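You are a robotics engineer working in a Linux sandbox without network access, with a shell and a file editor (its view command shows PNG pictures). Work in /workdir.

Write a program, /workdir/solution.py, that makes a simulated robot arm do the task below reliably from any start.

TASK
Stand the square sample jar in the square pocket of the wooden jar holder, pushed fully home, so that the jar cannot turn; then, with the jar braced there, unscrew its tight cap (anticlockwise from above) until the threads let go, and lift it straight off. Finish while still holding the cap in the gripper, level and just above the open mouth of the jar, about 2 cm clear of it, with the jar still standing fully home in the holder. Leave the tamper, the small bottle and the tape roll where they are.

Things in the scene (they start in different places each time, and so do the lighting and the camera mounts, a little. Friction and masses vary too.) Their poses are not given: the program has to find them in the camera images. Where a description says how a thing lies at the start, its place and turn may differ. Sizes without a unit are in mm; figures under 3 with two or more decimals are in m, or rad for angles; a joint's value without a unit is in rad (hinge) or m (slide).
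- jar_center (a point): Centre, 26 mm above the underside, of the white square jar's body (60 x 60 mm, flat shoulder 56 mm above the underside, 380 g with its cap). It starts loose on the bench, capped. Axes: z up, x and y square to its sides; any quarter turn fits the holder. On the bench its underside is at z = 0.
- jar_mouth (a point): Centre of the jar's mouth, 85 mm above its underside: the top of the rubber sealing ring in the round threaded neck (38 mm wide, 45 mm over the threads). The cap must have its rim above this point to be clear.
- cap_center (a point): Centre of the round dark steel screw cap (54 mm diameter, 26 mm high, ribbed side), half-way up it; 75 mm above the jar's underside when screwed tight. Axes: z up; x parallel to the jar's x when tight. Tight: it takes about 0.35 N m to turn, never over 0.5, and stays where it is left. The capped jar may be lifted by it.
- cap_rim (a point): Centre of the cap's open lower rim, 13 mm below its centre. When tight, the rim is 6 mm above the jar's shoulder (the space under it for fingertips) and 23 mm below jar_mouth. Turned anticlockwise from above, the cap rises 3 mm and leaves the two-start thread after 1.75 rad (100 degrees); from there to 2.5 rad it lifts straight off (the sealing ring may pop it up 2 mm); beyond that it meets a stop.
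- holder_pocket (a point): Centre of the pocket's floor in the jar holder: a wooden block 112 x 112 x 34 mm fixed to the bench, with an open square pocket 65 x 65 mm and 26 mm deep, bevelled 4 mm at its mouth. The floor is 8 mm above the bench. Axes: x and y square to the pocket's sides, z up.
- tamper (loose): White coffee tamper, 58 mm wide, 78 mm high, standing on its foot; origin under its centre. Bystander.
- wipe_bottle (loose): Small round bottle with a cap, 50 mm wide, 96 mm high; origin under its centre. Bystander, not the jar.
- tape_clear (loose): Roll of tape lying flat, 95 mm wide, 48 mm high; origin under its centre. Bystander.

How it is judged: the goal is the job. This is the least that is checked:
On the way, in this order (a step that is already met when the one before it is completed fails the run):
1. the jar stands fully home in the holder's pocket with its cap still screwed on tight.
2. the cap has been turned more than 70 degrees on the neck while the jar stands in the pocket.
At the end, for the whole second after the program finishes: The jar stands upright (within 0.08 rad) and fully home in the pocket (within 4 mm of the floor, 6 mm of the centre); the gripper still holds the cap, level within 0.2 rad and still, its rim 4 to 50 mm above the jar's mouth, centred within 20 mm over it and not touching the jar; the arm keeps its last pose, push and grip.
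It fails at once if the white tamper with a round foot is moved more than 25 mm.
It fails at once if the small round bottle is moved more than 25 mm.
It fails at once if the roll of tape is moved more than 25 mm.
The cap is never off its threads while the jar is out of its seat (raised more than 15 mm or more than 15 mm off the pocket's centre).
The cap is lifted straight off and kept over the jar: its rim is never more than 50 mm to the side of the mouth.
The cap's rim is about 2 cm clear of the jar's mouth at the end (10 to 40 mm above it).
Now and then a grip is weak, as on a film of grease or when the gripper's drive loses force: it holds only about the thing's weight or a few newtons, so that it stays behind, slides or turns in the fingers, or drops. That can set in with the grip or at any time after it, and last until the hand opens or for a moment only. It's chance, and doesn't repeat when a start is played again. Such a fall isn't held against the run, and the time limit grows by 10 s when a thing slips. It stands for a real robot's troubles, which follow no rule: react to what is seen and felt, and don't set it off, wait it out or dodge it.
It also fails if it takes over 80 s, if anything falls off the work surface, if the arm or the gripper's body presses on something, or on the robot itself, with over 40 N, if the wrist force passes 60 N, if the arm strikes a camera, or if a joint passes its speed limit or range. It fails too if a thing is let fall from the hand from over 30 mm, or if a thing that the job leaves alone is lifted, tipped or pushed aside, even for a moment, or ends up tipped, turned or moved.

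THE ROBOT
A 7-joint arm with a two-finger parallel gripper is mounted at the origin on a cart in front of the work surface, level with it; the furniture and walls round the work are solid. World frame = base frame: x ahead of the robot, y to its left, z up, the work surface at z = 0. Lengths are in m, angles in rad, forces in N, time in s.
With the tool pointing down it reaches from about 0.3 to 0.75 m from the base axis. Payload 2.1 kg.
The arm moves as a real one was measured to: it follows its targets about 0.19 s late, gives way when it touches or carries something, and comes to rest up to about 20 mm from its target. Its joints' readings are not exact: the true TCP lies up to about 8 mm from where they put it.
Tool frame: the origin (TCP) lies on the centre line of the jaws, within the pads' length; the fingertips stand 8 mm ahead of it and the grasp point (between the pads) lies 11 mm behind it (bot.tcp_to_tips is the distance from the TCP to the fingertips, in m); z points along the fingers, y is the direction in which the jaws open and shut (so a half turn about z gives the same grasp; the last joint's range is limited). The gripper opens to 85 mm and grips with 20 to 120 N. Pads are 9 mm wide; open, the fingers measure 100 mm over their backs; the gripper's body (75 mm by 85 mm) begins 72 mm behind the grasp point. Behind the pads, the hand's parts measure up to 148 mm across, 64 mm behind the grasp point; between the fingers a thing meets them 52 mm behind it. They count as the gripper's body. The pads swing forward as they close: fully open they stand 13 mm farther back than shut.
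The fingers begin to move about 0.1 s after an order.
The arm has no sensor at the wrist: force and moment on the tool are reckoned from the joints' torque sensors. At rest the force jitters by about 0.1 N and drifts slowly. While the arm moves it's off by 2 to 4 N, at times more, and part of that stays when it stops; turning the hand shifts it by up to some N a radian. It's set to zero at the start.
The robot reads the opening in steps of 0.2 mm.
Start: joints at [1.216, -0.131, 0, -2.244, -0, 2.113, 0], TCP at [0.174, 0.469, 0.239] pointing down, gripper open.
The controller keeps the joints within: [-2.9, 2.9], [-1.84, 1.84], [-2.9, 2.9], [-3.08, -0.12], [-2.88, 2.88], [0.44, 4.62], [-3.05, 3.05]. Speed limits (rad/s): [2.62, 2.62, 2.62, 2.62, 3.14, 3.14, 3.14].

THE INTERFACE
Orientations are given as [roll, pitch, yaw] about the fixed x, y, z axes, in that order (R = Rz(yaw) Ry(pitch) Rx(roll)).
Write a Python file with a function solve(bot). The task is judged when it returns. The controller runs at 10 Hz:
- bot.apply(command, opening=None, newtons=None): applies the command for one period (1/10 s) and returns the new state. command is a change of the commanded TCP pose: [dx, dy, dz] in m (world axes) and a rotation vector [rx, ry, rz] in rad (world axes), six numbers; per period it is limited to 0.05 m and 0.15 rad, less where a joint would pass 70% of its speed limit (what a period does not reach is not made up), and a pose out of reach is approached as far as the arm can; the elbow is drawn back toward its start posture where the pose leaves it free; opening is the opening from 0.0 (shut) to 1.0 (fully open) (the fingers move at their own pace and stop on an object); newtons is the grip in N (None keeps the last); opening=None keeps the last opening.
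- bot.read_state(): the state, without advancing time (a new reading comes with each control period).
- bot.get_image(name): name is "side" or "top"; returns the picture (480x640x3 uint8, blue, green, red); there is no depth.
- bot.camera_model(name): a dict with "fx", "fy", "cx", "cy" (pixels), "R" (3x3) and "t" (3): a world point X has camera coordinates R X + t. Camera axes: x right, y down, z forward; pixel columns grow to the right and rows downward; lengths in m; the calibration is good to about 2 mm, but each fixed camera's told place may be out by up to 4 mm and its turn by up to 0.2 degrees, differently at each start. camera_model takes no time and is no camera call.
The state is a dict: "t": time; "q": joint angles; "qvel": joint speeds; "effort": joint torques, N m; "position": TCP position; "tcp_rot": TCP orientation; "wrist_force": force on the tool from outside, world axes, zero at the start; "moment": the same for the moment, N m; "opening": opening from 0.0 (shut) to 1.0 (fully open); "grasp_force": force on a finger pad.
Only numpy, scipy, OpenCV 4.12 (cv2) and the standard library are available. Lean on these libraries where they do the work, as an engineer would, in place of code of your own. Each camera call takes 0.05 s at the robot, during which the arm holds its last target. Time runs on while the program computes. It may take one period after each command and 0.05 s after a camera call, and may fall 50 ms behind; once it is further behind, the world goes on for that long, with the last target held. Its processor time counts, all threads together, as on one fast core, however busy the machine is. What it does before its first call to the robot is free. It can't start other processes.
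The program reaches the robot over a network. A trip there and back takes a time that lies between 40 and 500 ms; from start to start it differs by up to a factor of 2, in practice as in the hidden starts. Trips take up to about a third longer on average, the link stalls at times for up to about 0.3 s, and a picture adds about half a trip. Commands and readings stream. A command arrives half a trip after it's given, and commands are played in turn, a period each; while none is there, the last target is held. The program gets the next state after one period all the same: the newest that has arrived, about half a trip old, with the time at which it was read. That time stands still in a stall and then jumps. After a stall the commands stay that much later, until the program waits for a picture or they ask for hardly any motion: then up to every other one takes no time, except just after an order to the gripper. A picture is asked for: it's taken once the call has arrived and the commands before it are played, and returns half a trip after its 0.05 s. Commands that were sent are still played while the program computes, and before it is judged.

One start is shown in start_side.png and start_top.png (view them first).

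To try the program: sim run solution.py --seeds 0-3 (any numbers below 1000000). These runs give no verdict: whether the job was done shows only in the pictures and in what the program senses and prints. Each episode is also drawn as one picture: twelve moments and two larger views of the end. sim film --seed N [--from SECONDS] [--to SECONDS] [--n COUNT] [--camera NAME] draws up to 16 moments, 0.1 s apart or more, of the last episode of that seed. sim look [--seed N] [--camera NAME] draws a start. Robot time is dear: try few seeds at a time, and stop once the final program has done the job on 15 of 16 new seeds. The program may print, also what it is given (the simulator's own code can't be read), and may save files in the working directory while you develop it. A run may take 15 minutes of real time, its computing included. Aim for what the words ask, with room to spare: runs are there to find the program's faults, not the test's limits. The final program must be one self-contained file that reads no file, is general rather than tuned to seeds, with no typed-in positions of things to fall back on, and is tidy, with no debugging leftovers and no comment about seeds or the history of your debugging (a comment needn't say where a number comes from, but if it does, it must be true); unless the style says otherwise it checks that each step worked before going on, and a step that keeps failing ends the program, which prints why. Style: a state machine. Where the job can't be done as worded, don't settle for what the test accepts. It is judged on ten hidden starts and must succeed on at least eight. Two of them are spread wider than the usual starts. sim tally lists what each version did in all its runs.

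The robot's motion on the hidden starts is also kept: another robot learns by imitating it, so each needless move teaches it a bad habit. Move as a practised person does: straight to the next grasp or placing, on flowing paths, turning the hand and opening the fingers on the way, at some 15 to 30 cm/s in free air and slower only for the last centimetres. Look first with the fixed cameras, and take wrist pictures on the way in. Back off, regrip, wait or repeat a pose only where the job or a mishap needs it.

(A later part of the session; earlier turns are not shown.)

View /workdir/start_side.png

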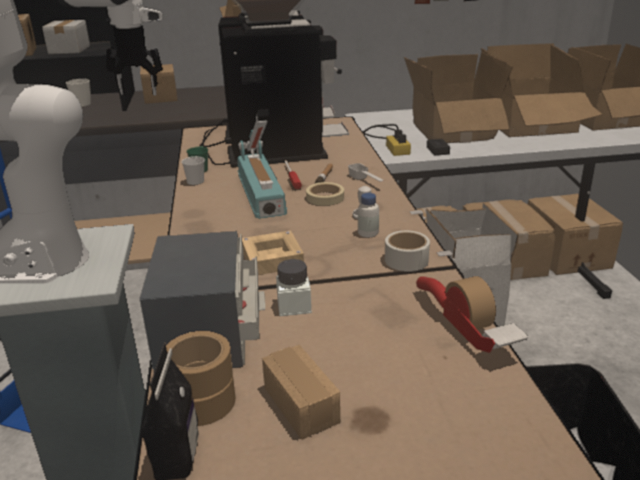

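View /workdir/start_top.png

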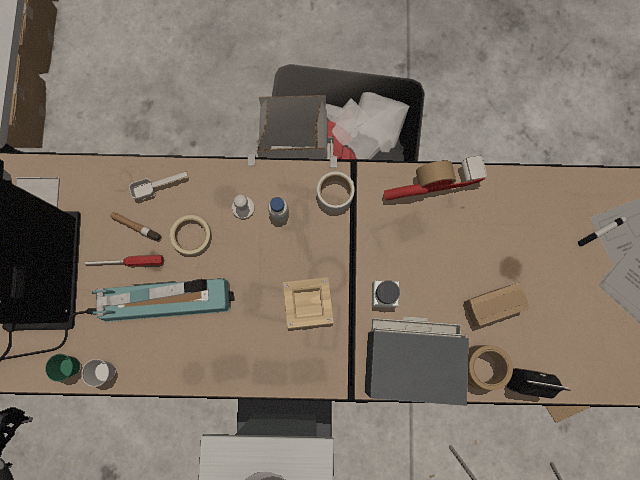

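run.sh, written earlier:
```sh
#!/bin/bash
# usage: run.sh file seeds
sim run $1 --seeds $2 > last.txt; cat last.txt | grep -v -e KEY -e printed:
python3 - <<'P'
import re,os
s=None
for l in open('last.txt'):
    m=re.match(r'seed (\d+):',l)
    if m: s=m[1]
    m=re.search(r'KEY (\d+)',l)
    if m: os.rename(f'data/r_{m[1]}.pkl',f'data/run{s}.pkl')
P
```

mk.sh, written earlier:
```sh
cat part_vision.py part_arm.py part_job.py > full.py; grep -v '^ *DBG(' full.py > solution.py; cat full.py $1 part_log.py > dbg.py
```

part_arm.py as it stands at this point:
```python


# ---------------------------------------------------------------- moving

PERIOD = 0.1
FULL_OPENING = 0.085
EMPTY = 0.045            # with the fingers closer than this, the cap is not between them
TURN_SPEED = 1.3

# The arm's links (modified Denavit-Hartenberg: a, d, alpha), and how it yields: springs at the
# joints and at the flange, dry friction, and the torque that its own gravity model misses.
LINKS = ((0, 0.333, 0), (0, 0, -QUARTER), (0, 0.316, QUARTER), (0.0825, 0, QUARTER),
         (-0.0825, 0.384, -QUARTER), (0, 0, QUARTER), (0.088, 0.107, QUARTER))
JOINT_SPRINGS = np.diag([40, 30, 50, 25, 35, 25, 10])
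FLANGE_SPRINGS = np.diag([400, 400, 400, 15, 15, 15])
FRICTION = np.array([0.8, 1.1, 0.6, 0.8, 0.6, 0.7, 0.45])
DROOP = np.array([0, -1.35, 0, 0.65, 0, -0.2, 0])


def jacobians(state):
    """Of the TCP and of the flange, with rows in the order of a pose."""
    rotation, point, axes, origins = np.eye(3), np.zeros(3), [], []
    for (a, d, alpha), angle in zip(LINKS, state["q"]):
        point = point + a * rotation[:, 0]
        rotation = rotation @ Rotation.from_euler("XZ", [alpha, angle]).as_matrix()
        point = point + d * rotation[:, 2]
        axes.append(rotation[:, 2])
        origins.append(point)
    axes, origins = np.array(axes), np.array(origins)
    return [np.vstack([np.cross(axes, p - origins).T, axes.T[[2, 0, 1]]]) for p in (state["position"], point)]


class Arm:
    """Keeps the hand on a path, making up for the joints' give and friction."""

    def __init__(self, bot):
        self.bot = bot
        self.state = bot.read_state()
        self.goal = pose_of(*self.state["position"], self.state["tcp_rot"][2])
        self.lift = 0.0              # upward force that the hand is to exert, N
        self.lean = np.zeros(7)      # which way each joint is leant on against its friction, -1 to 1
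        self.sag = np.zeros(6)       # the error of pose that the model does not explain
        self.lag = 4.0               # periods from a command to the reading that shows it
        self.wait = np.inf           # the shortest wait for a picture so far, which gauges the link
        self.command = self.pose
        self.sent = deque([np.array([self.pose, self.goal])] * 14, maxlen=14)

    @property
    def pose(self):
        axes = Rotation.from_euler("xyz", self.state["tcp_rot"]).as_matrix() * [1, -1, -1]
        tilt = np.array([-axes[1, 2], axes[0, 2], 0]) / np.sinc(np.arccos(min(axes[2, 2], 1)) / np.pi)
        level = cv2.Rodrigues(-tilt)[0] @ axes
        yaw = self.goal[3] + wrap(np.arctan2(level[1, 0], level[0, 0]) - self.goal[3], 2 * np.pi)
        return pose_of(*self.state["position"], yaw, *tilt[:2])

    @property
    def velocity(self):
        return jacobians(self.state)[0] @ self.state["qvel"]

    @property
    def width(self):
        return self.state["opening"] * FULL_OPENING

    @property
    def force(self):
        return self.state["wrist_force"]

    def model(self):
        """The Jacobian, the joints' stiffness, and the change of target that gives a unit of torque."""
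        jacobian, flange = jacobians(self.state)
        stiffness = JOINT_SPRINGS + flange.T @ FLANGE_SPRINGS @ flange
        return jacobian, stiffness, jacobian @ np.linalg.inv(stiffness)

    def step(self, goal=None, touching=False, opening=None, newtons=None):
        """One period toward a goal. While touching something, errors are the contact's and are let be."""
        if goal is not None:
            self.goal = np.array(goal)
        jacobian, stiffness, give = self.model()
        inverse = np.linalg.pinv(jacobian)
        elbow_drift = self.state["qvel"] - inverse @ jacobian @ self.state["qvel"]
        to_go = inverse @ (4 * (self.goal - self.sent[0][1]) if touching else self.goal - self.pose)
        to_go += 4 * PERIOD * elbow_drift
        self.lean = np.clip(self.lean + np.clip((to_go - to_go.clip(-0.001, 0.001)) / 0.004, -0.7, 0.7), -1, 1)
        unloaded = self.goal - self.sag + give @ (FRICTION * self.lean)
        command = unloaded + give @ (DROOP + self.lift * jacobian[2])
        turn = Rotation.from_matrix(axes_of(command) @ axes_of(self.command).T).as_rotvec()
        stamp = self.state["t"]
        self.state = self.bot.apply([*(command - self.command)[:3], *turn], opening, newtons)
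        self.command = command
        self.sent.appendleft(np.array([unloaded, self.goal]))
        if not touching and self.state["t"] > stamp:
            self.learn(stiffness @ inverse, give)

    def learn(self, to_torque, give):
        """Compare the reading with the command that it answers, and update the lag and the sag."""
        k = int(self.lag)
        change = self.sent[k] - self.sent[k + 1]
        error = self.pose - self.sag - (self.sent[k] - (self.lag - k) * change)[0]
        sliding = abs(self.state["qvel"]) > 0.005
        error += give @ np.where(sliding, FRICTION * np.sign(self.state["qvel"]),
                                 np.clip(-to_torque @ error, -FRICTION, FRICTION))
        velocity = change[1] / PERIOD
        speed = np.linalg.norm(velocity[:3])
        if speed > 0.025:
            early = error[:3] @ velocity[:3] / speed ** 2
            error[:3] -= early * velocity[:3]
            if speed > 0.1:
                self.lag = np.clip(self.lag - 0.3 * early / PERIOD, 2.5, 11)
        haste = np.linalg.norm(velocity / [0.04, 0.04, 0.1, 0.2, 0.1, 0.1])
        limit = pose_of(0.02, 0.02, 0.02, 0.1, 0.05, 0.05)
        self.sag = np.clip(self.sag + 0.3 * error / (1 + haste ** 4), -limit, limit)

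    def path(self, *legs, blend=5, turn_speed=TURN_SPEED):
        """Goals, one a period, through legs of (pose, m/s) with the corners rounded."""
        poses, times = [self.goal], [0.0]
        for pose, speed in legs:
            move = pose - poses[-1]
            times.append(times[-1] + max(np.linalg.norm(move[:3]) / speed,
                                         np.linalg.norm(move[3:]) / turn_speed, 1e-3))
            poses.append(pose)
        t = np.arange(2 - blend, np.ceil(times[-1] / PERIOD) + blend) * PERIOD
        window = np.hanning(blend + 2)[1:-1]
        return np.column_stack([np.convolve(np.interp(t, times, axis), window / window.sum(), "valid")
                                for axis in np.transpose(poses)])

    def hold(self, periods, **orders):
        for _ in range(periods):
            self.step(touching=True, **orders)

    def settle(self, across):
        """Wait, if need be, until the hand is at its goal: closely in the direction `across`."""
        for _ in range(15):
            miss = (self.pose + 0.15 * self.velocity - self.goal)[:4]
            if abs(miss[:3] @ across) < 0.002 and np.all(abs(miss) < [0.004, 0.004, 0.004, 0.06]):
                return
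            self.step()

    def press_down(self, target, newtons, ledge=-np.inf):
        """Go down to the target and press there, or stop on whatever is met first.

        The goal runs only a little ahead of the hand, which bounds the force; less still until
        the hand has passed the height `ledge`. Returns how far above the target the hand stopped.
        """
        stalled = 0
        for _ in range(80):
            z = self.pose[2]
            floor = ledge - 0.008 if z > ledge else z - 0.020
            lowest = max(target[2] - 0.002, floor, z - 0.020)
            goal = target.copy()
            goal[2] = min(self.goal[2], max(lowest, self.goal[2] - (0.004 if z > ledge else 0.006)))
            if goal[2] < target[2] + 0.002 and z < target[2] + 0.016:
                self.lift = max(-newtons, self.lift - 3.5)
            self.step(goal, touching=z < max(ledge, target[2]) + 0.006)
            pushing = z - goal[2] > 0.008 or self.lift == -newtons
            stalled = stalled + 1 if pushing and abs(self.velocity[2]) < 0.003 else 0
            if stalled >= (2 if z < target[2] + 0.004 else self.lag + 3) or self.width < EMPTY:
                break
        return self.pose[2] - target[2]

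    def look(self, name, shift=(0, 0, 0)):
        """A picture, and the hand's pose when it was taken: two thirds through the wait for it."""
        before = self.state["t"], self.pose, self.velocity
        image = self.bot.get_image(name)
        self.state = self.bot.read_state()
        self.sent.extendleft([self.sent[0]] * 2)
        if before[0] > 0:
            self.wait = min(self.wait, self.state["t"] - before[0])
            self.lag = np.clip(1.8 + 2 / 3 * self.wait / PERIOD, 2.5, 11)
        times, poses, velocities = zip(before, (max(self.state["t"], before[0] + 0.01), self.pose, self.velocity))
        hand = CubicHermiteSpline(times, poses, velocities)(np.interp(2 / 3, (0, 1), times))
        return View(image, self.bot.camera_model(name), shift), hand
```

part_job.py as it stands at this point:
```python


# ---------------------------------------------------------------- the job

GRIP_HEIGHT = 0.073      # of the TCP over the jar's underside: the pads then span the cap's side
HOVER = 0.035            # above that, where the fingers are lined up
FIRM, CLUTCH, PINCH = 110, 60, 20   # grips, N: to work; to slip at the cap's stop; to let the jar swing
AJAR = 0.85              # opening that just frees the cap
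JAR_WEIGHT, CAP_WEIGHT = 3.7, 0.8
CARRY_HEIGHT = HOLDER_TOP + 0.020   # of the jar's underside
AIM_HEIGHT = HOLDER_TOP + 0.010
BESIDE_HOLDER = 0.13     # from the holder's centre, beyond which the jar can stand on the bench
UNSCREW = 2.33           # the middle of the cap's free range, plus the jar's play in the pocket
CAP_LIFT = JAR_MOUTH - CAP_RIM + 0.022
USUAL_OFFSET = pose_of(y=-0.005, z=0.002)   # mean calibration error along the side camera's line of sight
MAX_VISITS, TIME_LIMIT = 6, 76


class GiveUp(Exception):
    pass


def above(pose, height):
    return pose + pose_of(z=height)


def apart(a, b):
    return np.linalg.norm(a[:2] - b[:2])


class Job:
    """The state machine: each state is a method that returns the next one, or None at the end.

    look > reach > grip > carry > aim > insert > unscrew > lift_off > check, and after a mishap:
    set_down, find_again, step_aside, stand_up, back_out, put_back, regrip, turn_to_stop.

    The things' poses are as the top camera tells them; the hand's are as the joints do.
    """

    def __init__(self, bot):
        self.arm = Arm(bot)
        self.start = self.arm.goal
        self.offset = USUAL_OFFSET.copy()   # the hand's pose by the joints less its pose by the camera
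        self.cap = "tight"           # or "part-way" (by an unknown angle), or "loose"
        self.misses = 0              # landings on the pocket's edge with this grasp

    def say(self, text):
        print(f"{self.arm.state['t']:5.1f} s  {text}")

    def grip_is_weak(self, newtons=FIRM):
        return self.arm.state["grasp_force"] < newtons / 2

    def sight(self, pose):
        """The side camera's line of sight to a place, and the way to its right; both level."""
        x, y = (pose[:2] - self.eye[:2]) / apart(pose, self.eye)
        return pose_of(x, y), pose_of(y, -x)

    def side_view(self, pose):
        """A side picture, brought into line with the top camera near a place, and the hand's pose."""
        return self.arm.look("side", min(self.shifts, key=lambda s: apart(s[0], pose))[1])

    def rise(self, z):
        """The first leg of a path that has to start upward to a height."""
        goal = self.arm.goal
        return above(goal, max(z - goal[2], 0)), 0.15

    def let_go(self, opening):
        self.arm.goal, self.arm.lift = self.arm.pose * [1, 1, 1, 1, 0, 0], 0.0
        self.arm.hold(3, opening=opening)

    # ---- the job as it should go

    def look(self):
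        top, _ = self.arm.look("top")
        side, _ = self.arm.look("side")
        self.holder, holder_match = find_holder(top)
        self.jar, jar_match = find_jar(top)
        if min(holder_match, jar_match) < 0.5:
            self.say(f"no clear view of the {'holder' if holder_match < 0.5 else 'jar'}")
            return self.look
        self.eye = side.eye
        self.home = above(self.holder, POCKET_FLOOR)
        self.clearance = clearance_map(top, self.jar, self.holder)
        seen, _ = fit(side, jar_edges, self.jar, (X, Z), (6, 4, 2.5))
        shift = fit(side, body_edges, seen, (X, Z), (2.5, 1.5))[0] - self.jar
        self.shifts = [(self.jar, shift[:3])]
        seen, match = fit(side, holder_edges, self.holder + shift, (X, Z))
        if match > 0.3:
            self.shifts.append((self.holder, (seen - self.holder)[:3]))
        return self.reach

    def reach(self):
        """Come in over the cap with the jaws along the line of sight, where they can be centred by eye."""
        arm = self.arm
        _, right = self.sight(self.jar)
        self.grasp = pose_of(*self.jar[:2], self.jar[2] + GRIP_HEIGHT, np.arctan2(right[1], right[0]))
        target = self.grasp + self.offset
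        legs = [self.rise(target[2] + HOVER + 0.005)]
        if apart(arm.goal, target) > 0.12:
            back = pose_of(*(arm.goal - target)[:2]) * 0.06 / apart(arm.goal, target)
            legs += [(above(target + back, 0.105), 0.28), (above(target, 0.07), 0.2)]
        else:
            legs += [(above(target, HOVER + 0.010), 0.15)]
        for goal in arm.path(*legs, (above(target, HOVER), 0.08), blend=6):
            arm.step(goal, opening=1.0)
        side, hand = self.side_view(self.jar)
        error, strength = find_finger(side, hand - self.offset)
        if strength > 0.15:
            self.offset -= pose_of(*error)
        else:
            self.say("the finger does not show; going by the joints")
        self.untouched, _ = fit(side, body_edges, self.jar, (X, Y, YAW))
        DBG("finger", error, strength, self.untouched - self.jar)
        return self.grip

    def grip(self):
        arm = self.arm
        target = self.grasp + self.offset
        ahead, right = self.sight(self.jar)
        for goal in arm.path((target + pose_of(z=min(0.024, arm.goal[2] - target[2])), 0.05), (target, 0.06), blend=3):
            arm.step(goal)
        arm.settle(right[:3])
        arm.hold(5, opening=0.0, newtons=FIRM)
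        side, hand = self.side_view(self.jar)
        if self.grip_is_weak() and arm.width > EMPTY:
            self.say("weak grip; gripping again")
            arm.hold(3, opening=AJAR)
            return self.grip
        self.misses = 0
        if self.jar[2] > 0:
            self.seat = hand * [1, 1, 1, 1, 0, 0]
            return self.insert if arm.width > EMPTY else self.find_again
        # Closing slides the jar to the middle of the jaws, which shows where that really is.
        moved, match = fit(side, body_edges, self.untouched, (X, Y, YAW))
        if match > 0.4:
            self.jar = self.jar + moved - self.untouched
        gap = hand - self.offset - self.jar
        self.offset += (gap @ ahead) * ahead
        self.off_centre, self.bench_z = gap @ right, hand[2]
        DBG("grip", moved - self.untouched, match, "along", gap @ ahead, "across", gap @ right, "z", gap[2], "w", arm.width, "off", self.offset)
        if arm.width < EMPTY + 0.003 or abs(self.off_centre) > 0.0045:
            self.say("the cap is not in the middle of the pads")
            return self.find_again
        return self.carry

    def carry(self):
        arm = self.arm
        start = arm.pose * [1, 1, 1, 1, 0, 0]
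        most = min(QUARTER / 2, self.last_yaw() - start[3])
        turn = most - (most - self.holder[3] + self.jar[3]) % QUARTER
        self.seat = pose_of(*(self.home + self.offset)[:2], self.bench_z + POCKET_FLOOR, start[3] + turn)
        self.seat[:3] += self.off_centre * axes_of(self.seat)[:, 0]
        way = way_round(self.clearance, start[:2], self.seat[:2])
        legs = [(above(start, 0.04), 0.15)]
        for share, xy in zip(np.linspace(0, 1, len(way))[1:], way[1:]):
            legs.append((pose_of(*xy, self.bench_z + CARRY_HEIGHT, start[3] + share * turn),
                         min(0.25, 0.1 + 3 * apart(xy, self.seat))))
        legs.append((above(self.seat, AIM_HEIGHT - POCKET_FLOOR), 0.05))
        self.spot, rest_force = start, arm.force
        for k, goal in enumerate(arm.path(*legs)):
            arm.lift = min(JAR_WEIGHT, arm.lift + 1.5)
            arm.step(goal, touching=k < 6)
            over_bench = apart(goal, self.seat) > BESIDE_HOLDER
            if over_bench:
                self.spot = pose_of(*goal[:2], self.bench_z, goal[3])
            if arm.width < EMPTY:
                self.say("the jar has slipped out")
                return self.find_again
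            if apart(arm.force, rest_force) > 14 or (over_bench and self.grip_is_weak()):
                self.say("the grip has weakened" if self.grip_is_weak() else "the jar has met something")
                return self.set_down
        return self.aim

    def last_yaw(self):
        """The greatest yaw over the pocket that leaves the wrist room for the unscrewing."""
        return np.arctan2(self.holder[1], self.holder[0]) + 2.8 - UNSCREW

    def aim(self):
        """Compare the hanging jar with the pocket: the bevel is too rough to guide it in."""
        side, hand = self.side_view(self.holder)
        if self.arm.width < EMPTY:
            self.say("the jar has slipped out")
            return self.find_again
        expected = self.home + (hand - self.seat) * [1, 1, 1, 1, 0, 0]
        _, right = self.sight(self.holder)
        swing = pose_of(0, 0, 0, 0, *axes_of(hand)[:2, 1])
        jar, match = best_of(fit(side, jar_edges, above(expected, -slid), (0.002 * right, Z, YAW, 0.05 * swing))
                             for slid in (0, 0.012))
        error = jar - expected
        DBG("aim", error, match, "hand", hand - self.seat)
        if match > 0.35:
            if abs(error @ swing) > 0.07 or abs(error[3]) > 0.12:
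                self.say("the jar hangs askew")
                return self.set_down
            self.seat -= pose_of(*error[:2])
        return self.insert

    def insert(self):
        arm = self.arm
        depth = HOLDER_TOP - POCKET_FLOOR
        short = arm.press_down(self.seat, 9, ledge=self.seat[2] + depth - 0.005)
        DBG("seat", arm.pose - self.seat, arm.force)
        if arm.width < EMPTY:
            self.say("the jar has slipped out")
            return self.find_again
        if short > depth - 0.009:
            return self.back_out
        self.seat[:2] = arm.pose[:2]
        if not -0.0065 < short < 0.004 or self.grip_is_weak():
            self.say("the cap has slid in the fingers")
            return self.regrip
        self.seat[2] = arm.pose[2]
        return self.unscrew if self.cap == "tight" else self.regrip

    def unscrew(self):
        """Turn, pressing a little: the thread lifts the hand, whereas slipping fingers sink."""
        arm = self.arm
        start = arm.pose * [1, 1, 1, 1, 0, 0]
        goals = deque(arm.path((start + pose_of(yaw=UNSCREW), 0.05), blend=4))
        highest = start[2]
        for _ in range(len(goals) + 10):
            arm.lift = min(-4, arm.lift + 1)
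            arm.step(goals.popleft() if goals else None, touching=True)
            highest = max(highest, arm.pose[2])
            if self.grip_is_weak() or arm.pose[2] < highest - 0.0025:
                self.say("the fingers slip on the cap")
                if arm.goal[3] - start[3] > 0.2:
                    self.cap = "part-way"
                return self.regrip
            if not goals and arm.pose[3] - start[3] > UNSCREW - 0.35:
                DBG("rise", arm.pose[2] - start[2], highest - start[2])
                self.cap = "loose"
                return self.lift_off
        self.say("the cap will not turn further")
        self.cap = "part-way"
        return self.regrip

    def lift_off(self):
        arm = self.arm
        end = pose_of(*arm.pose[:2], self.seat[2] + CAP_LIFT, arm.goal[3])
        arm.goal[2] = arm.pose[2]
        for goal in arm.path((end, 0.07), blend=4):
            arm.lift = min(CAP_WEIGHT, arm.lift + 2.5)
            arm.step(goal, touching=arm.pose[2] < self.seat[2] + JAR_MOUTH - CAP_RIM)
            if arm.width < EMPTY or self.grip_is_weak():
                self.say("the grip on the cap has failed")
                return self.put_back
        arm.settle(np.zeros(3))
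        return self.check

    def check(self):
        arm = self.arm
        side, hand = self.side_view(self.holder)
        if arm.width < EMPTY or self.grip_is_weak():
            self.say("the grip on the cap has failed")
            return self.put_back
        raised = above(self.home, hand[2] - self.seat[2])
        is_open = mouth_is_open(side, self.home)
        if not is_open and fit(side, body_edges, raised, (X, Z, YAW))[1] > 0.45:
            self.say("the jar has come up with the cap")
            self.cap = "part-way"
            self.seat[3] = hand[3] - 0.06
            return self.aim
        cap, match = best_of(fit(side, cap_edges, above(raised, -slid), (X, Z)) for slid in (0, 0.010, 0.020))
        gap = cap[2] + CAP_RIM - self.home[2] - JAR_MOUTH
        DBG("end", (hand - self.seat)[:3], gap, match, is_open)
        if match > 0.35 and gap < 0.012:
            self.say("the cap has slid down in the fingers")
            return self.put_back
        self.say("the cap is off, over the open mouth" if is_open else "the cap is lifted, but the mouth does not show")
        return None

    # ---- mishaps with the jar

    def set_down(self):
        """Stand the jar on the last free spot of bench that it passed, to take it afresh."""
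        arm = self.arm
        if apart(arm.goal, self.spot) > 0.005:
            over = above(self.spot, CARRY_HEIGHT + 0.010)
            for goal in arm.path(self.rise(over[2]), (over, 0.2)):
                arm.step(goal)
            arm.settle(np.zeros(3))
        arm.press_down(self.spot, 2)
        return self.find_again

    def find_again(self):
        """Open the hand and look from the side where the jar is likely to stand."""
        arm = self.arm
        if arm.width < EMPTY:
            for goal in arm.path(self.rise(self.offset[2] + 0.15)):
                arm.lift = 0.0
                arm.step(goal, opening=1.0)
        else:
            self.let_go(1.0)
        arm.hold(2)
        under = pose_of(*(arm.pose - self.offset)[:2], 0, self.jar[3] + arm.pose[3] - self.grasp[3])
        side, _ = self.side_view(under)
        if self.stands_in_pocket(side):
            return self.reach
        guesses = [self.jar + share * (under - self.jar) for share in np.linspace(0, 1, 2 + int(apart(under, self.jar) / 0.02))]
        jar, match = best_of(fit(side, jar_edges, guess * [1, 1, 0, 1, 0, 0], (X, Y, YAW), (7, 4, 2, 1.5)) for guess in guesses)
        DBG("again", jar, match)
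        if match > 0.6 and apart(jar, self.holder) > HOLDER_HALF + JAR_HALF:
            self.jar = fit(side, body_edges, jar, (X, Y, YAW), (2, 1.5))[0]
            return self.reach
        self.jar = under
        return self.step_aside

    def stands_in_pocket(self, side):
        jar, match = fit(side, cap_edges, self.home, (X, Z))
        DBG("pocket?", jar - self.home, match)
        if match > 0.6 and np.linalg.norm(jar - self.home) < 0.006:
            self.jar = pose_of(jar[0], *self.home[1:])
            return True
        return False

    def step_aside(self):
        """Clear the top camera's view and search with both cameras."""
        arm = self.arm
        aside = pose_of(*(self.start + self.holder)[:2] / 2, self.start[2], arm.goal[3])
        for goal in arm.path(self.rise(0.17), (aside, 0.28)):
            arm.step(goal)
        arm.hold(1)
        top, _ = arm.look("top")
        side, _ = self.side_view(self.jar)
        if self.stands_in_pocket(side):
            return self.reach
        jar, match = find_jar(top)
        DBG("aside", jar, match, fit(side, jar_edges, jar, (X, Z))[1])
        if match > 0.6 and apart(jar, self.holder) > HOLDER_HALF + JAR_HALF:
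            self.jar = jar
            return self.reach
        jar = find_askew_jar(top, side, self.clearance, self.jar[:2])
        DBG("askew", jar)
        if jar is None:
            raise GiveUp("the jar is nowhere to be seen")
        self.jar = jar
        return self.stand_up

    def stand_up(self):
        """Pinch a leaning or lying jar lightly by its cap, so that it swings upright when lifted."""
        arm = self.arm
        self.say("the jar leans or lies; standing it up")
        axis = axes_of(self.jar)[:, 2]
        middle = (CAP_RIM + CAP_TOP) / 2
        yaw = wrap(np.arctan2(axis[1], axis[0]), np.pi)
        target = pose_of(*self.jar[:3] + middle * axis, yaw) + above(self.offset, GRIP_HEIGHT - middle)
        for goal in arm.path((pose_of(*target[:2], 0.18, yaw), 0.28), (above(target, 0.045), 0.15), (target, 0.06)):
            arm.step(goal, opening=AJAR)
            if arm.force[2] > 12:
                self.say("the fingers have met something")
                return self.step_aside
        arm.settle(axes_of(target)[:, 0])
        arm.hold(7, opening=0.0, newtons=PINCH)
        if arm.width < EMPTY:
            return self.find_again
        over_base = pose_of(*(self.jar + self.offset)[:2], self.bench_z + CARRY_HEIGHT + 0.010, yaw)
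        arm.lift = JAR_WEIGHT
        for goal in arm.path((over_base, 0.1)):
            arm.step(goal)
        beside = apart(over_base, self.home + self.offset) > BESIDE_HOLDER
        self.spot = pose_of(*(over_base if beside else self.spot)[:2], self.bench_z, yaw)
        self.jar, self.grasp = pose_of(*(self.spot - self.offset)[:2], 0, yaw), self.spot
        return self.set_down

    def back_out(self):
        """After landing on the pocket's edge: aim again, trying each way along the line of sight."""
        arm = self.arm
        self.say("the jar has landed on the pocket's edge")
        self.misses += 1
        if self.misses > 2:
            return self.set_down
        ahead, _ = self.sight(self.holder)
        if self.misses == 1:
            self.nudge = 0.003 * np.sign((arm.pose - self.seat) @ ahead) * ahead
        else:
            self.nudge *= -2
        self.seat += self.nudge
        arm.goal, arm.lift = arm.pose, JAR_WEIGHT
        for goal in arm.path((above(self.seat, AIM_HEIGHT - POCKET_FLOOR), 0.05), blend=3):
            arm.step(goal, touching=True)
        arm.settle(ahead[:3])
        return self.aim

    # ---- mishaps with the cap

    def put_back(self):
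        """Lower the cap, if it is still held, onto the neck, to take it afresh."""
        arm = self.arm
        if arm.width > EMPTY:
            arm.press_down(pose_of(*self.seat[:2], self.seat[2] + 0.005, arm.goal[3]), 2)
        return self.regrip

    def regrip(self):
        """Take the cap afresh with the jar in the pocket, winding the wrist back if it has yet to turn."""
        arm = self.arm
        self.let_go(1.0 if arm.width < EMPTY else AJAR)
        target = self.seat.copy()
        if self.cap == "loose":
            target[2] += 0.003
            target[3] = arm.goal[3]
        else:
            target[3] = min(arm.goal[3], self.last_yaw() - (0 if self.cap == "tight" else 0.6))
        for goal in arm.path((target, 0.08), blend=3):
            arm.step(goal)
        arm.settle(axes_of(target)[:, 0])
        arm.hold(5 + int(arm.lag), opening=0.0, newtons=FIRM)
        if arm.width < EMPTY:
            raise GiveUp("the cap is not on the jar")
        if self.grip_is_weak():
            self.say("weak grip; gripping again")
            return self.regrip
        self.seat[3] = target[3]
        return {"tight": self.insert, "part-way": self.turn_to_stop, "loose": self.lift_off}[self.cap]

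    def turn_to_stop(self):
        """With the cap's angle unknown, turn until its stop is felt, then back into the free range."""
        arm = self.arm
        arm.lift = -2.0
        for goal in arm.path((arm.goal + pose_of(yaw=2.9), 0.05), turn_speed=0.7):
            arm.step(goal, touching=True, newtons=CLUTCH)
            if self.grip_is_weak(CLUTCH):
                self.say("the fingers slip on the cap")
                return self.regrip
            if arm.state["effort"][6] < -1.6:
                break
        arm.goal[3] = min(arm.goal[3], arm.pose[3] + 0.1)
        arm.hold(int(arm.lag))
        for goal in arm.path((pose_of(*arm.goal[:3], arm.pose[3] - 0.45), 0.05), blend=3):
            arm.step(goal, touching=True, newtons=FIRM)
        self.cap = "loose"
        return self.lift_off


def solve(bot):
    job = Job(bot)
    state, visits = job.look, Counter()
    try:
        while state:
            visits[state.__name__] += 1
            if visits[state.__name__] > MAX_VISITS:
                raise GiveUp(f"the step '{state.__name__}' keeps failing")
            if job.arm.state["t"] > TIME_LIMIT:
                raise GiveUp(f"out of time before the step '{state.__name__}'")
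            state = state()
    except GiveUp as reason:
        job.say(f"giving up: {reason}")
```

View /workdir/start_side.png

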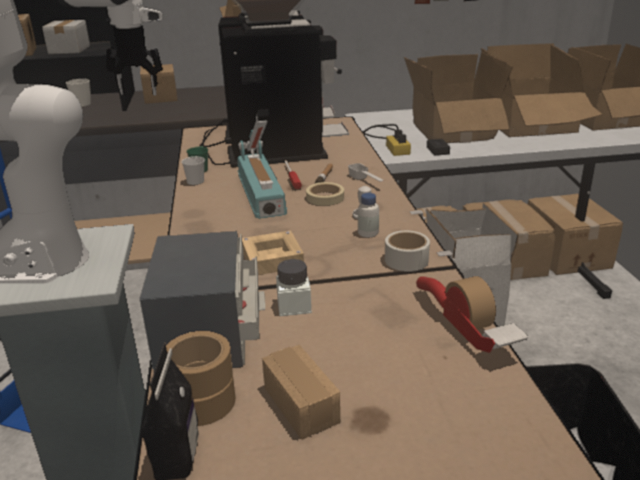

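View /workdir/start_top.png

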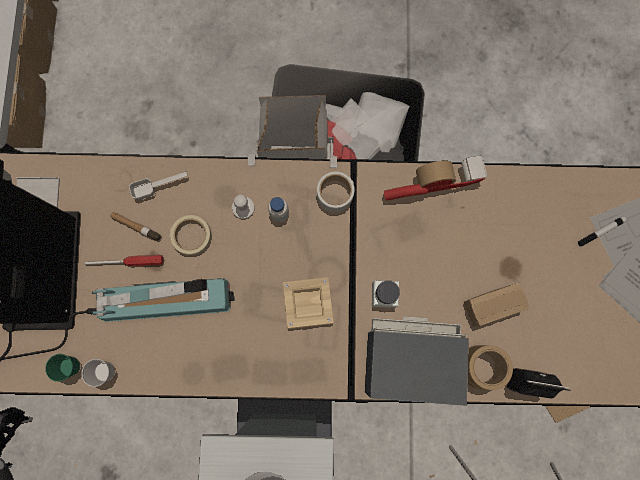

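```bash
cd /workdir && cp part_job.py part_job_v10.py && cp part_arm.py part_arm_v10.py && python3 - <<'P'
s=open('part_arm.py').read()
a=s.index('    def press_down'); b=s.index('    def look')
s=s[:a]+'''    def sinks_below(self, z):
        """Wait on the last goal; whether the hand gets below a height or comes to rest above it."""
        resting = 0
        while self.pose[2] > z and resting < 3 and self.width > EMPTY:
            self.step(touching=True)
            resting = resting + 1 if self.velocity[2] > -0.003 else 0
        return self.pose[2] <= z

    def press_down(self, target, newtons):
        """Go down to the target and press there, or stop on whatever is met first.

        The goal runs only a little ahead of the hand, which bounds the force.
        Returns how far above the target the hand stopped.
        """
        goals = deque(self.path((target - pose_of(z=0.002), 0.055), blend=2, turn_speed=0.5))
        stalled = 0
        for _ in range(80):
            z = self.pose[2]
            waiting = not goals or goals[0][2] < z - 0.024
            if self.goal[2] < target[2] + 0.002 and z < target[2] + 0.016:
                self.lift = max(-newtons, self.lift - 3.5)
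            self.step(None if waiting else goals.popleft(), touching=True)
            pushing = self.lift == -newtons or (waiting and z > target[2] + 0.008)
            stalled = stalled + 1 if pushing and abs(self.velocity[2]) < 0.003 else 0
            if stalled >= (2 if z < target[2] + 0.004 else self.lag + 3) or self.width < EMPTY:
                break
        return self.pose[2] - target[2]

'''+s[b:]
open('part_arm.py','w').write(s)

s=open('part_job.py').read()
s=s.replace('''CARRY_HEIGHT = HOLDER_TOP + 0.020   # of the jar's underside
AIM_HEIGHT = HOLDER_TOP + 0.010
''','''CARRY_HEIGHT = HOLDER_TOP + 0.024   # of the jar's underside
DEPTH = HOLDER_TOP - POCKET_FLOOR
TIP = 0.16               # the jar's tilt as it enters the pocket: one corner then leads by 7 mm
''')
s=s.replace('''insert > unscrew > lift_off''','''insert > press_home > unscrew > lift_off''')
s=s.replace('''    # ---- the job as it should go
''','''    def tipped(self, height, forward):
        """The hand's pose with the jar tipped toward the pocket's far corner.

        The middle of its underside is `height` above the pocket's edge and `forward` toward that corner.
        """
        ahead, _ = self.sight(self.holder)
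        corner = np.arctan2(ahead[1], ahead[0])
        corner += wrap(self.holder[3] + QUARTER / 2 - corner, QUARTER)
        x, y = np.cos(corner), np.sin(corner)
        return self.seat + pose_of(forward * x, forward * y, DEPTH + height) + about_base(-TIP * y, TIP * x)

    # ---- the job as it should go
''')
s=s.replace('''class Job:''','''def about_base(tilt_x, tilt_y):
    """The change of the hand's pose that tilts the held jar about the middle of its underside."""
    tilt = pose_of(tilt_x=tilt_x, tilt_y=tilt_y)
    return tilt + pose_of(*GRIP_HEIGHT * (axes_of(tilt)[:, 2] - [0, 0, 1]))


class Job:''')
s=s.replace('''            return self.insert if arm.width > EMPTY else self.find_again''','''            return self.press_home if arm.width > EMPTY else self.find_again''')
old=s[s.index('        way = way_round('):s.index('        self.spot, rest_force')]
s=s.replace(old,'''        end = self.tipped(0.015, -0.004)
        way = way_round(self.clearance, start[:2], end[:2])
        legs = [(above(start, 0.04), 0.15)]
        for share, xy in zip(np.linspace(0, 1, len(way))[1:], way[1:]):
            legs.append((pose_of(*xy, self.bench_z + CARRY_HEIGHT, start[3] + share * turn, *share * end[4:]),
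                         min(0.25, 0.1 + 3 * apart(xy, end))))
        legs.append((end, 0.05))
''')
s=s.replace('''        """Compare the hanging jar with the pocket: the bevel is too rough to guide it in."""''','''        """Compare the hanging jar with the pocket, across the line of sight."""''')
s=s.replace('''        expected = self.home + (hand - self.seat) * [1, 1, 1, 1, 0, 0]
''','''        expected = self.home + hand - self.seat - about_base(*hand[4:]) * [1, 1, 1, 0, 0, 0]
''')
a=s.index('    def insert(self)'); b=s.index('    def unscrew')
s=s[:a]+'''    def insert(self):
        """Dip the low corner in short of the pocket's far corner, then slide it there so that the rest follows."""
        arm = self.arm
        for goal in arm.path((self.tipped(0.003, -0.004), 0.04), (self.tipped(-0.002, 0.006), 0.03),
                             (self.tipped(-0.013, 0.003), 0.04), blend=3):
            arm.step(goal, touching=arm.pose[2] < self.seat[2] + DEPTH + 0.009)
        return self.press_home if arm.sinks_below(self.seat[2] + DEPTH - 0.006) else self.back_out

    def press_home(self):
        arm = self.arm
        short = arm.press_down(self.seat, 9)
        DBG("seat", arm.pose - self.seat, arm.force)
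        if arm.width < EMPTY:
            self.say("the jar has slipped out")
            return self.find_again
        if short > DEPTH - 0.009:
            return self.back_out
        self.seat[:2] = arm.pose[:2]
        if not -0.0065 < short < 0.004 or self.grip_is_weak():
            self.say("the cap has slid in the fingers")
            return self.regrip
        self.seat[2] = arm.pose[2]
        return self.unscrew if self.cap == "tight" else self.regrip

'''+s[b:]
a=s.index('    def back_out(self)'); b=s.index('    # ---- mishaps with the cap')
s=s[:a]+'''    def back_out(self):
        """After landing on the pocket's edge: the height tells whether it was the far or the near one."""
        arm = self.arm
        if arm.width < EMPTY:
            self.say("the jar has slipped out")
            return self.find_again
        self.say("the jar has landed on the pocket's edge")
        DBG("landed", arm.pose - self.tipped(0, 0))
        self.misses += 1
        if self.misses > 2:
            return self.set_down
        ahead, _ = self.sight(self.holder)
        self.seat += (-0.004 if arm.pose[2] > self.tipped(0.003, 0)[2] else 0.004) * ahead
        arm.goal, arm.lift = arm.pose, JAR_WEIGHT
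        for goal in arm.path((self.tipped(0.015, -0.004), 0.05), blend=3):
            arm.step(goal, touching=True)
        return self.aim

'''+s[b:]
s=s.replace('''{"tight": self.insert,''','''{"tight": self.press_home,''')
open('part_job.py','w').write(s)
s=open('part_log.py').read()
s=s.replace("'insert',","'insert','press_home',")
open('part_log.py','w').write(s)
P
sh mk.sh && ./run.sh dbg.py 10,11,13 
```

```text
seed 10: ran (15.97 s, 0.12 s of it while the program computed)
  peaks (forces smoothed over 0.04 s; joint_speed as a share of its limit): {'wrist_N': 11.52, 'joint_speed': 0.42}
           finger [0.4 0.1 0.3] 0.2669008 [ 0.1 -0.4  0.  -1.5  0.   0. ]
           grip [0.2 1.9 0.  0.2 0.  0. ] 0.9153 along -0.0028 across -0.0007 z 0.0741 w 0.0496 off [-0.7 -8.   1.7  0.   0.   0. ]
           aim [-0.4  0.  -1.3 -1.6 -0.  -0.7] 0.7156 hand [-5.   9.8 43.4  0.3 -8.7 -3.6]
           seat [-1.2 -0.9 -1.4  0.4 -0.5  0.8] [-1884.6   614.3 12264.7]
           rise 0.0033 0.0033
           end [ 2.3 -4.5 45.7] 0.0207 0.5625 True
     14.6 s  the cap is off, over the open mouth
seed 11: ran (18.19 s, 0.12 s of it while the program computed)
  peaks (forces smoothed over 0.04 s; joint_speed as a share of its limit): {'wrist_N': 10.86, 'joint_speed': 0.44}
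           finger [-4.8  0.5 -0. ] 0.44885433 [ 0.  -0.1  0.   0.9  0.   0. ]
           grip [ 0.6 -0.1  0.   0.4  0.   0. ] 0.9000 along 0.0001 across -0.0011 z 0.0720 w 0.0496 off [ 4.8 -5.4  2.   0.   0.   0. ]
           aim [-2.7  0.4 -0.9 -2.1 -0.  -0. ] 0.6972 hand [-6.  10.4 45.4  0.2 -9.1 -2.3]
           seat [ 0.  -0.4 -0.5  0.  -0.7  0.4] [-1334.9  3089.7  6027.4]
           rise 0.0020 0.0023
           end [ 0.5 -4.  47.2] 0.0240 0.8542 True
     16.8 s  the cap is off, over the open mouth
seed 13: ran (16.25 s, 0.11 s of it while the program computed)
  peaks (forces smoothed over 0.04 s; joint_speed as a share of its limit): {'wrist_N': 11.01, 'joint_speed': 0.41}
           finger [1.6 0.3 1. ] 0.59406585 [-0.2 -0.5  0.  -2.8  0.   0. ]
           grip [ 0.   0.7  0.  -0.2  0.   0. ] 0.9000 along -0.0007 across -0.0007 z 0.0723 w 0.0491 off [-1.7 -6.1  1.   0.   0.   0. ]
           aim [-0.9  0.1 -0.5 -0.9  0.1  1. ] 0.7685 hand [-7.3  9.9 43.3  0.3 -8.  -4.7]
           seat [-1.2 -1.4 -0.1  0.1 -0.7  0.5] [1481.7 3814.6 5444.9]
           rise 0.0023 0.0028
           end [ 3.4 -3.2 46. ] 0.0229 0.6042 True
     14.8 s  the cap is off, over the open mouth
seed 10 drawn, picture: /workdir/pics/film_47_10.png
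seed 11 drawn, picture: /workdir/pics/film_47_11.png
seed 13 drawn, picture: /workdir/pics/film_47_13.png
3 run
```

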